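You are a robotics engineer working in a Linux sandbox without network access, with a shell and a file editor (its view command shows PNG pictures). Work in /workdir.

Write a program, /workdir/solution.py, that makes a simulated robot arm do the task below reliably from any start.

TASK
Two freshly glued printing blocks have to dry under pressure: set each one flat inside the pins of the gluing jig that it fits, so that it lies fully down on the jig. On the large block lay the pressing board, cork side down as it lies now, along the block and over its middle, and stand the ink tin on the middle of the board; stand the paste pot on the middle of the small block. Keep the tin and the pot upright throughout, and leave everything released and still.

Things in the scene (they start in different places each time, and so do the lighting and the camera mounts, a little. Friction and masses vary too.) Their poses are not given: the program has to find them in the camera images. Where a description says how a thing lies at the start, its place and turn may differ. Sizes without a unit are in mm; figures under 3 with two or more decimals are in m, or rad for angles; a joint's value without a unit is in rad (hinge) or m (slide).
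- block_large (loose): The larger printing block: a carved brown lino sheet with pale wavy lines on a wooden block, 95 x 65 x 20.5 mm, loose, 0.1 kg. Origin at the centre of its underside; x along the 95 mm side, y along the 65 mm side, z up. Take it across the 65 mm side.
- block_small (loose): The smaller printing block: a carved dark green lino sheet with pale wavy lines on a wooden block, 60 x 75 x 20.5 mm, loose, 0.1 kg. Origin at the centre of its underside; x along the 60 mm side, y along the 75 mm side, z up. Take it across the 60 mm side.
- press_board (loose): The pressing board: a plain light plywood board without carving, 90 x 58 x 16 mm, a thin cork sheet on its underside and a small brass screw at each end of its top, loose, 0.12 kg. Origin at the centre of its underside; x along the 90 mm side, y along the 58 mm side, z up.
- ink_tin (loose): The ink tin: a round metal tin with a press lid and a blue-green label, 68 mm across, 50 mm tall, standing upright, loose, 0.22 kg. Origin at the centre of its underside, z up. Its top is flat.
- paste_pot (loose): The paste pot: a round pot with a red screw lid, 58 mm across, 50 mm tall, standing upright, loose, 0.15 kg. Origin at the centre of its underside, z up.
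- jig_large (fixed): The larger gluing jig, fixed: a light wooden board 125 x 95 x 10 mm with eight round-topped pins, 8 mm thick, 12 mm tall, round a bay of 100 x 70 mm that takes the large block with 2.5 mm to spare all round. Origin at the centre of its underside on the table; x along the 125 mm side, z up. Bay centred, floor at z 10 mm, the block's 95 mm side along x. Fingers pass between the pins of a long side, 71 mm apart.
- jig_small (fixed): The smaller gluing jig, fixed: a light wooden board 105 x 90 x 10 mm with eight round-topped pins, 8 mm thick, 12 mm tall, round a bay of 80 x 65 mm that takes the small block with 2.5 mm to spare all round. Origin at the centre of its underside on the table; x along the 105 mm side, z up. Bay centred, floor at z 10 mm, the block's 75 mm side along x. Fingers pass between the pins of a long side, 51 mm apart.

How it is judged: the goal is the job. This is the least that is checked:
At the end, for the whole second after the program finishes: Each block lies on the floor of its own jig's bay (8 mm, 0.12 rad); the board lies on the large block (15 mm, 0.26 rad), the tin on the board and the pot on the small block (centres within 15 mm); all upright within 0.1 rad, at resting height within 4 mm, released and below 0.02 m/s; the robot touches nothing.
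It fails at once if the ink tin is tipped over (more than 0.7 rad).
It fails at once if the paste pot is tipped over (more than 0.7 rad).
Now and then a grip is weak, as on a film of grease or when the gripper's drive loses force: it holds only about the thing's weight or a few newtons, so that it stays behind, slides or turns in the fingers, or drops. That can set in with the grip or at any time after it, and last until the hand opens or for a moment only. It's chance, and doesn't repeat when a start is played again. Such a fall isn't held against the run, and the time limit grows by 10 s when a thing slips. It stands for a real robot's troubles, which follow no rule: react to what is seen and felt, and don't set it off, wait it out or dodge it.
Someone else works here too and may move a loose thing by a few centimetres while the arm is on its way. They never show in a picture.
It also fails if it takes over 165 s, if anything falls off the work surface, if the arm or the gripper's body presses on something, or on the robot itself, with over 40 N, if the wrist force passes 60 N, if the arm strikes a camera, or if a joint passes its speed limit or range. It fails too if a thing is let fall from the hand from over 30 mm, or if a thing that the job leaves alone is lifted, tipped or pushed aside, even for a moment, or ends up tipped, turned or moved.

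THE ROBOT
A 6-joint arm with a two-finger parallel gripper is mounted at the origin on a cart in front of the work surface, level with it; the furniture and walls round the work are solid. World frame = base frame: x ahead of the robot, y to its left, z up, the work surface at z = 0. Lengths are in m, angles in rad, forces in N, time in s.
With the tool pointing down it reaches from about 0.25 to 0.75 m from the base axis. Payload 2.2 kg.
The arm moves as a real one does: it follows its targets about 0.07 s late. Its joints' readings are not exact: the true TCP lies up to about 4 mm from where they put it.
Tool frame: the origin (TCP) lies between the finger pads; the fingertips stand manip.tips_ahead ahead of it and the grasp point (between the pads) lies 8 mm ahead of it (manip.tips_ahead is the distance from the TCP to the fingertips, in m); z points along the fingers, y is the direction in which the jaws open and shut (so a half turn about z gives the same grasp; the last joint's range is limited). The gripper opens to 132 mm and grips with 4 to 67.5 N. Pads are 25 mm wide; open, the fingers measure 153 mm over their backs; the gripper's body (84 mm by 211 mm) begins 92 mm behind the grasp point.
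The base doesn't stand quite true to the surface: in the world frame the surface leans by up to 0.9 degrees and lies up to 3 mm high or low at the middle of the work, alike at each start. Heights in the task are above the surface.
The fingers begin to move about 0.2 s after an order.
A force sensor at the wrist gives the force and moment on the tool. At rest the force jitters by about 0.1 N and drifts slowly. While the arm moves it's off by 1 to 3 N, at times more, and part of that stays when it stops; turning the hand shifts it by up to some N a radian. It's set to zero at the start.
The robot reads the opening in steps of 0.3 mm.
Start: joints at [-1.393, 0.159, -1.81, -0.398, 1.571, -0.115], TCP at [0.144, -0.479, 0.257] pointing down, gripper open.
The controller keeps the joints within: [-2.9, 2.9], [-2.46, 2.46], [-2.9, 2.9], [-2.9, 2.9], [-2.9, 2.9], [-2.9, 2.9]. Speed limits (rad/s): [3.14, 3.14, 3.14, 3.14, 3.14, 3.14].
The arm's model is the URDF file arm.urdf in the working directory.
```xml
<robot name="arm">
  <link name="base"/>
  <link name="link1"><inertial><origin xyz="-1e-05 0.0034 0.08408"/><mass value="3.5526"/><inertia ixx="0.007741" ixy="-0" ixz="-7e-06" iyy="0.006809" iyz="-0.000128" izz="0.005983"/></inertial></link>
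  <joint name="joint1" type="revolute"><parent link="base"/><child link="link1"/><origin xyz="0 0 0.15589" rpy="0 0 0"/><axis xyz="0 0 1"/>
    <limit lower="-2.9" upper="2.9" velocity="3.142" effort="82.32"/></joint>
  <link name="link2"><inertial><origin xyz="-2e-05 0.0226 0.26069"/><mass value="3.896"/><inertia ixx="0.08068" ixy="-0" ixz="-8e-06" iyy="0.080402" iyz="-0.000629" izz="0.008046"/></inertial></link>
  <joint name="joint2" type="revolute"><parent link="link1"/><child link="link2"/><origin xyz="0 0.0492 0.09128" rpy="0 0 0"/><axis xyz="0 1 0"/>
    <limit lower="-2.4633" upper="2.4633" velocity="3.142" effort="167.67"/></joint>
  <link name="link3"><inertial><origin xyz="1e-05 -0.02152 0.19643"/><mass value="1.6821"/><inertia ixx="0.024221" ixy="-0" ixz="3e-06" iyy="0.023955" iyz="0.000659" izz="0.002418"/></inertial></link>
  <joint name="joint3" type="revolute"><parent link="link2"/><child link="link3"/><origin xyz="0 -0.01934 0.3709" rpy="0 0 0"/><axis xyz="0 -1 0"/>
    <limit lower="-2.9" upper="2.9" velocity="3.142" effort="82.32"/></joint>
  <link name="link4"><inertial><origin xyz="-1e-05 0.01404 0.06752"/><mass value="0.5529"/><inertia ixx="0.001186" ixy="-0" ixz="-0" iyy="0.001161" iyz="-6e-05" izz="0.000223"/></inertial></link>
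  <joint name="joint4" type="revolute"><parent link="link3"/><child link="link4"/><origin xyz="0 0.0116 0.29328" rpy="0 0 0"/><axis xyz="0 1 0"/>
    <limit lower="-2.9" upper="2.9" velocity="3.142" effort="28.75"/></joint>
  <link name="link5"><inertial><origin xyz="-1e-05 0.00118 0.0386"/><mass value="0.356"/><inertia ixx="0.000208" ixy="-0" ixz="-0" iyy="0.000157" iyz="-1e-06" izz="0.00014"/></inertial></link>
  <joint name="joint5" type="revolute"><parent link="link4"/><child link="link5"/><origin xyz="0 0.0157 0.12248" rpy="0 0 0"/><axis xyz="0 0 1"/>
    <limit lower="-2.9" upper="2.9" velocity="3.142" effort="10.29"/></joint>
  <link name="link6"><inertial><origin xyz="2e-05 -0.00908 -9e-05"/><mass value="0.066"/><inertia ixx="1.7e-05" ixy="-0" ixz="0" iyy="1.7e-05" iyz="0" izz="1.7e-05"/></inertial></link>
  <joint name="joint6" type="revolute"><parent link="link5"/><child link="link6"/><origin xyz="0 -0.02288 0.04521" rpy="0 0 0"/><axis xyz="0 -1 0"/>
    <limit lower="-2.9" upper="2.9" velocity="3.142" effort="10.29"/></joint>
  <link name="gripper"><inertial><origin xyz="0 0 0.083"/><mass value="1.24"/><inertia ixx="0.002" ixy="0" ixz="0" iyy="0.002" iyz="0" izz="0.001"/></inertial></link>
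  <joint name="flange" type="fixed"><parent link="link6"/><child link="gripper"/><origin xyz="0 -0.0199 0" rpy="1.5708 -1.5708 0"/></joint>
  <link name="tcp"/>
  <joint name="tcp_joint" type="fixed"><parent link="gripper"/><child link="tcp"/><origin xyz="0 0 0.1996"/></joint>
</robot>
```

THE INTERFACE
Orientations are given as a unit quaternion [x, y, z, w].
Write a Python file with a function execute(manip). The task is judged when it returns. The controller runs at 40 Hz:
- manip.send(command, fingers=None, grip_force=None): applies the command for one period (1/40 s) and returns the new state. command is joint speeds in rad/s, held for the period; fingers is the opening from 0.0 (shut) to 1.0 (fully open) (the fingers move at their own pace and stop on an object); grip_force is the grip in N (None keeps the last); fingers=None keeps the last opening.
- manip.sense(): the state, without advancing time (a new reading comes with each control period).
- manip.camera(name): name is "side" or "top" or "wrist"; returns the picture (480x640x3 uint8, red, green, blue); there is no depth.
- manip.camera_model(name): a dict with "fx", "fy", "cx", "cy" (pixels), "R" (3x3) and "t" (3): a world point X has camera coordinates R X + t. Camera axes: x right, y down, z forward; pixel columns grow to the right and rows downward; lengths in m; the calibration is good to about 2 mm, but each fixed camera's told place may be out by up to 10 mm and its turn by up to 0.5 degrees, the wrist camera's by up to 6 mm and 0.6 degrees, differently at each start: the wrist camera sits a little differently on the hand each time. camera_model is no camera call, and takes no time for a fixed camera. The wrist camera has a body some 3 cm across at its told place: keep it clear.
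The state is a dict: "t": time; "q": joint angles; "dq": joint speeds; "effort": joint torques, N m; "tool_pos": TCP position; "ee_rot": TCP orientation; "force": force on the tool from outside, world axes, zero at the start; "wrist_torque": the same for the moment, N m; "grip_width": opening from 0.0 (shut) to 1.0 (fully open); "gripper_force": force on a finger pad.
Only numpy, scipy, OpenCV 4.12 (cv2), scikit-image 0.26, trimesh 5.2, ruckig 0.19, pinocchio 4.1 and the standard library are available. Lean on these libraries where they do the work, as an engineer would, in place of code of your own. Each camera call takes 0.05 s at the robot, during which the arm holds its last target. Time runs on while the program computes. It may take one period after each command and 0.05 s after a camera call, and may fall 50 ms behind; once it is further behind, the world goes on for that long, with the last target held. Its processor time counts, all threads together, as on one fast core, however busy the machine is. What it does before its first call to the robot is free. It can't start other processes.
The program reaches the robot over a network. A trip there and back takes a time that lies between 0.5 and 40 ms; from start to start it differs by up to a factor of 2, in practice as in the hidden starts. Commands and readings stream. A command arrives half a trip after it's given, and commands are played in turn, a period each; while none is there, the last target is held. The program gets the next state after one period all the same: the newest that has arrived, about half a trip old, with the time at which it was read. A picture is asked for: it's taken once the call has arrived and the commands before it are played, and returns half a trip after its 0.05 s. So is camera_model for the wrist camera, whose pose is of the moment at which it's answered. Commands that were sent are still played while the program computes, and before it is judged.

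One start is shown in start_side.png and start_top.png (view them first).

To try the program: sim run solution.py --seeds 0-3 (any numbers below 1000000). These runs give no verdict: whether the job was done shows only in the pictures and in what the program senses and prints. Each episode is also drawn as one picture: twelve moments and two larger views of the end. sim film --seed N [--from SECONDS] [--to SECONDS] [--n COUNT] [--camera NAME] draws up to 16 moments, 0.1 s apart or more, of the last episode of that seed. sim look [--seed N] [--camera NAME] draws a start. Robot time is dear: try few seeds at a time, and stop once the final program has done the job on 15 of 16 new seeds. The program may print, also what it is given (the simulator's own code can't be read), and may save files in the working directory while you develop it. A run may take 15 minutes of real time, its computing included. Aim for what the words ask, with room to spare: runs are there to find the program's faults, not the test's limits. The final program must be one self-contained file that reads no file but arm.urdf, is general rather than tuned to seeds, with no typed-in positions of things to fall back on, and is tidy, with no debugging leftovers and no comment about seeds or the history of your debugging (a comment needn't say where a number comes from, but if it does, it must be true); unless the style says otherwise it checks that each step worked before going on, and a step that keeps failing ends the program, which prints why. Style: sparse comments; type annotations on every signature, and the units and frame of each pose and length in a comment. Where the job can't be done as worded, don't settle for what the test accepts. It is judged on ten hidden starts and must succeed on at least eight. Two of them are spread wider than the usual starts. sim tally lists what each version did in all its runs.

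View /workdir/start_side.png

View /workdir/start_top.png

```bash
cd /workdir; ls -la; sim --help; sim run --help; sim look --help; sim film --help; nproc; python -V
```

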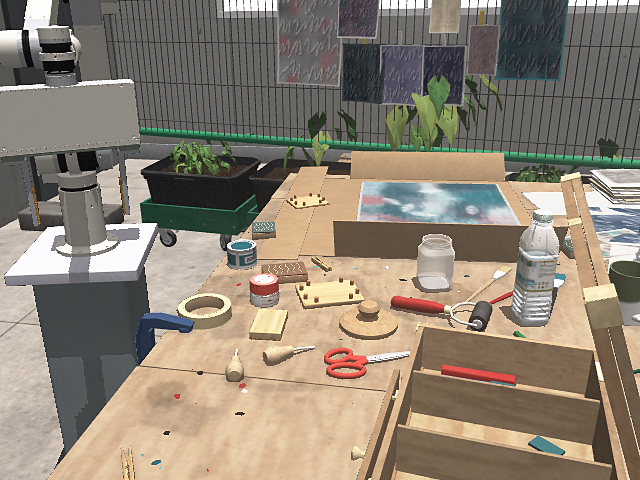

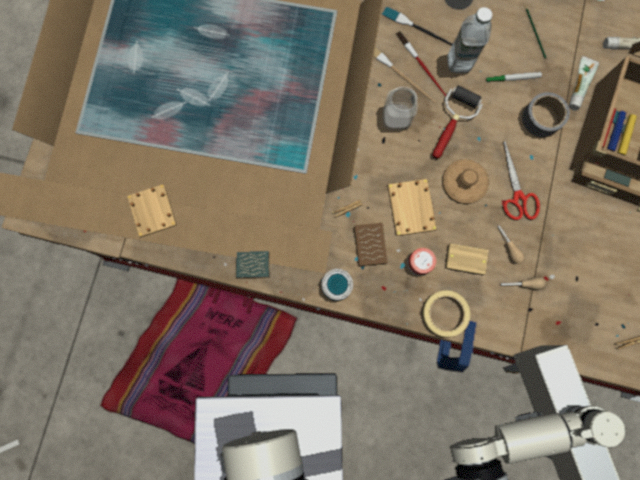

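```text
total 1040
drwxr-xr-x  3 agent agent   4096 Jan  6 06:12 .
drwxr-xr-x 23 root  root    4096 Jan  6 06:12 ..
-rw-r--r--  1 agent agent   3021 Jan  1  1970 arm.urdf
drwxr-xr-x  2 agent agent   4096 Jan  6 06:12 pics
-rw-r--r--  1 agent agent 529758 Jan  1  1970 start_side.png
-rw-r--r--  1 agent agent 513872 Jan  1  1970 start_top.png
usage: sim [-h] {run,look,film,tally} ...

positional arguments:
  {run,look,film,tally}

options:
  -h, --help            show this help message and exit
usage: sim run [-h] [--seeds SEEDS] [--film] program

positional arguments:
  program

options:
  -h, --help     show this help message and exit
  --seeds SEEDS
  --film
usage: sim look [-h] [--seed SEED] [--camera CAMERA]

options:
  -h, --help       show this help message and exit
  --seed SEED
  --camera CAMERA
usage: sim film [-h] [--seed SEED] [--from START] [--to STOP] [--n N]
                [--camera CAMERA]

options:
  -h, --help       show this help message and exit
  --seed SEED
  --from START
  --to STOP
  --n N
  --camera CAMERA
4
Python 3.13.15
```

```bash
cd /workdir; for s in 0 1 2 3 4 5 6 7; do sim look --seed $s --camera top; done; sim look --seed 0 --camera wrist; sim look --seed 1; ls pics; sim tally
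```

```text
picture: /workdir/pics/look_1.png
picture: /workdir/pics/look_2.png
picture: /workdir/pics/look_3.png
picture: /workdir/pics/look_4.png
picture: /workdir/pics/look_5.png
picture: /workdir/pics/look_6.png
picture: /workdir/pics/look_7.png
picture: /workdir/pics/look_8.png
picture: /workdir/pics/look_9.png
picture: /workdir/pics/look_10.png
look_1.png
look_10.png
look_2.png
look_3.png
look_4.png
look_5.png
look_6.png
look_7.png
look_8.png
look_9.png
no runs yet
```

```bash
cd /workdir; python -c "
import cv2,numpy as np
I=[cv2.imread(f'pics/look_{i}.png') for i in range(1,11)]
print([i.shape for i in I])
cv2.imwrite('m.png',np.vstack([np.hstack(I[0:3]),np.hstack(I[3:6]),np.hstack(I[6:9])]))
"
```

View /workdir/m.png

```text
[(480, 640, 3), (480, 640, 3), (480, 640, 3), (480, 640, 3), (480, 640, 3), (480, 640, 3), (480, 640, 3), (480, 640, 3), (480, 640, 3), (480, 640, 3)]
```

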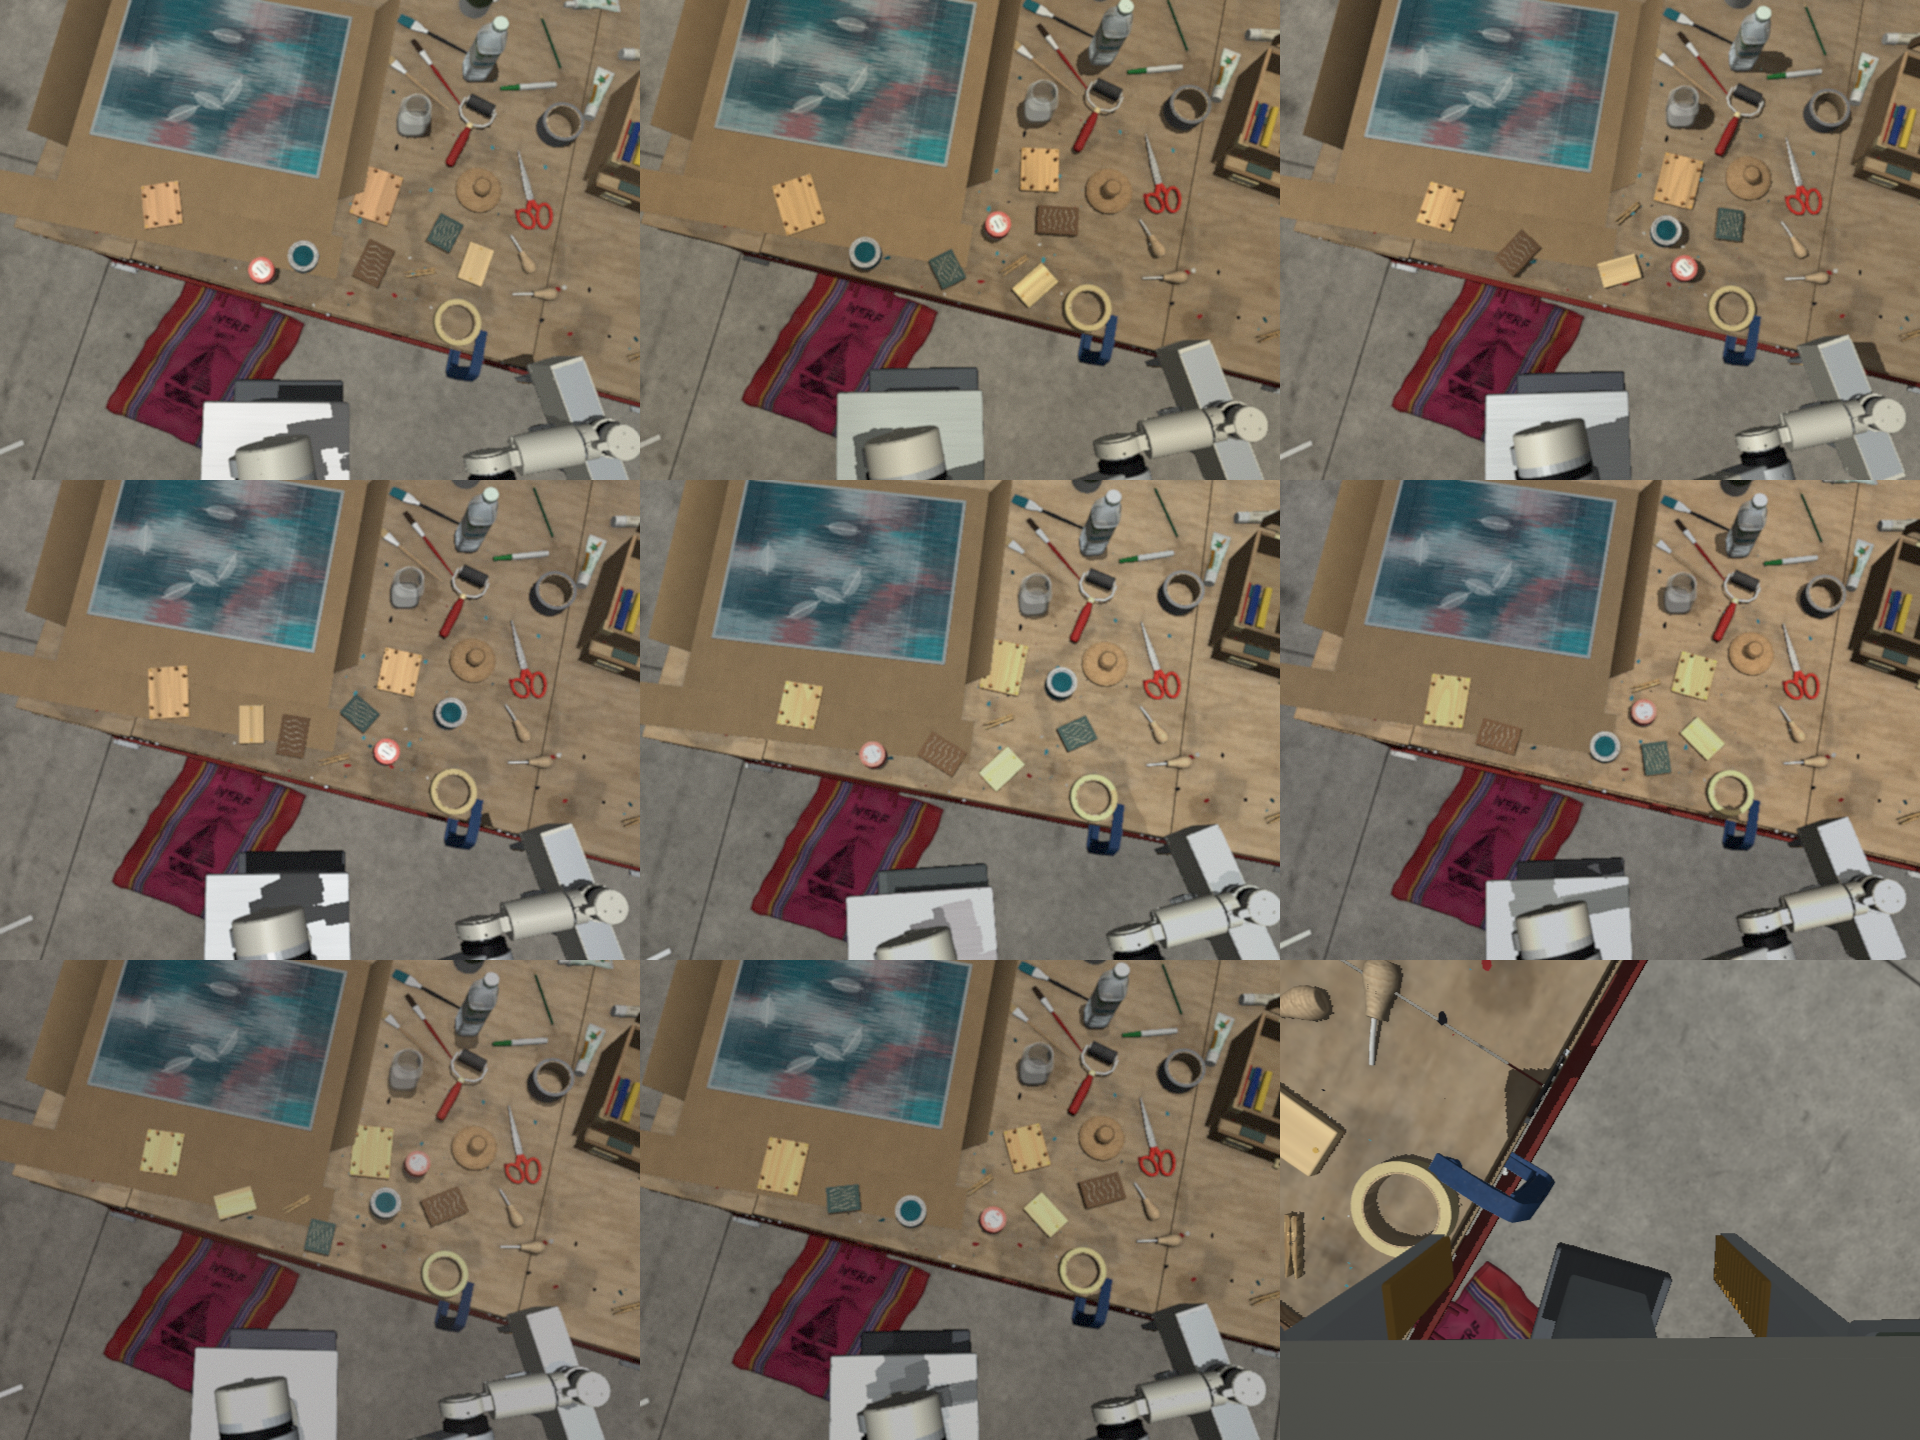

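```bash
cd /workdir; mkdir -p d; cat > p0.py <<'E'
import numpy as np, pickle, time
def execute(manip):
    np.set_printoptions(precision=4,suppress=True)
    s=manip.sense(); print(s, manip.tips_ahead, [a for a in dir(manip) if a[0]!='_'])
    D={}
    for c in ('top','side','wrist'):
        m=manip.camera_model(c); print(c,m, -np.array(m['R']).T@m['t'])
        D[c]=(manip.camera(c),m)
    D['s']=s
    pickle.dump(D,open('d/p0.pkl','wb'))
E
sim run p0.py --seeds 0; cat arm.urdf | head -5
```

```text
seed 0: ran (1.48 s)
  peaks (forces smoothed over 0.04 s; joint_speed as a share of its limit): {'wrist_N': 0.17, 'joint_speed': 0.0}
  printed:
    {'t': 0.0, 'q': array([-1.3926,  0.1595, -1.8106, -0.3971,  1.5708, -0.1146]), 'dq': array([ 0.0008, -0.0006, -0.0015, -0.0009, -0.0011,  0.    ]), 'effort': array([ -0.0203, -22.8915,  16.4205,  -3.0043,  -0.0047,   0.0068]), 'tool_pos': array([ 0.1442, -0.4783,  0.2566]), 'ee_rot': array([ 0.8027, -0.5964, -0.0008, -0.0007]), 'force': array([0., 0., 0.]), 'wrist_torque': array([-0.    , -0.0005,  0.0003]), 'gripper_force': 0.0, 'grip_width': 0.999546690843155} 0.019 ['PlanningError', 'camera', 'camera_model', 'send', 'sense', 'tips_ahead']
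    top {'fx': 581.814008600447, 'fy': 581.814008600447, 'cx': 315.06858804937355, 'cy': 235.3370865693261, 'R': array([[-0.0003, -1.    ,  0.0063],
           [-0.9798, -0.001 , -0.1997],
           [ 0.1997, -0.0062, -0.9798]]), 't': array([-0.0832,  0.5189,  1.248 ])} [ 0.2592 -0.075   1.327 ]
    side {'fx': 619.470382136603, 'fy': 619.470382136603, 'cx': 298.5334467443367, 'cy': 239.50157616803904, 'R': array([[ 0.9977, -0.0648, -0.0199],
           [-0.042 , -0.3612, -0.9316],
           [ 0.0532,  0.9303, -0.363 ]]), 't': array([-0.5048,  0.0202,  1.5436])} [ 0.4224 -1.4613  0.5691]
    wrist {'fx': 409.244872497739, 'fy': 409.244872497739, 'cx': 320.92683077336284, 'cy': 243.63148968308604, 'R': array([[-0.9574, -0.2888, -0.0001],
           [-0.2823,  0.9355,  0.2125],
           [-0.0613,  0.2035, -0.9772]]), 't': array([-0.0117,  0.4606,  0.5465])} [ 0.1523 -0.5455  0.4361]
1 run
<robot name="arm">
  <link name="base"/>
  <link name="link1"><inertial><origin xyz="-1e-05 0.0034 0.08408"/><mass value="3.5526"/><inertia ixx="0.007741" ixy="-0" ixz="-7e-06" iyy="0.006809" iyz="-0.000128" izz="0.005983"/></inertial></link>
  <joint name="joint1" type="revolute"><parent link="base"/><child link="link1"/><origin xyz="0 0 0.15589" rpy="0 0 0"/><axis xyz="0 0 1"/>
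    <limit lower="-2.9" upper="2.9" velocity="3.142" effort="82.32"/></joint>
```

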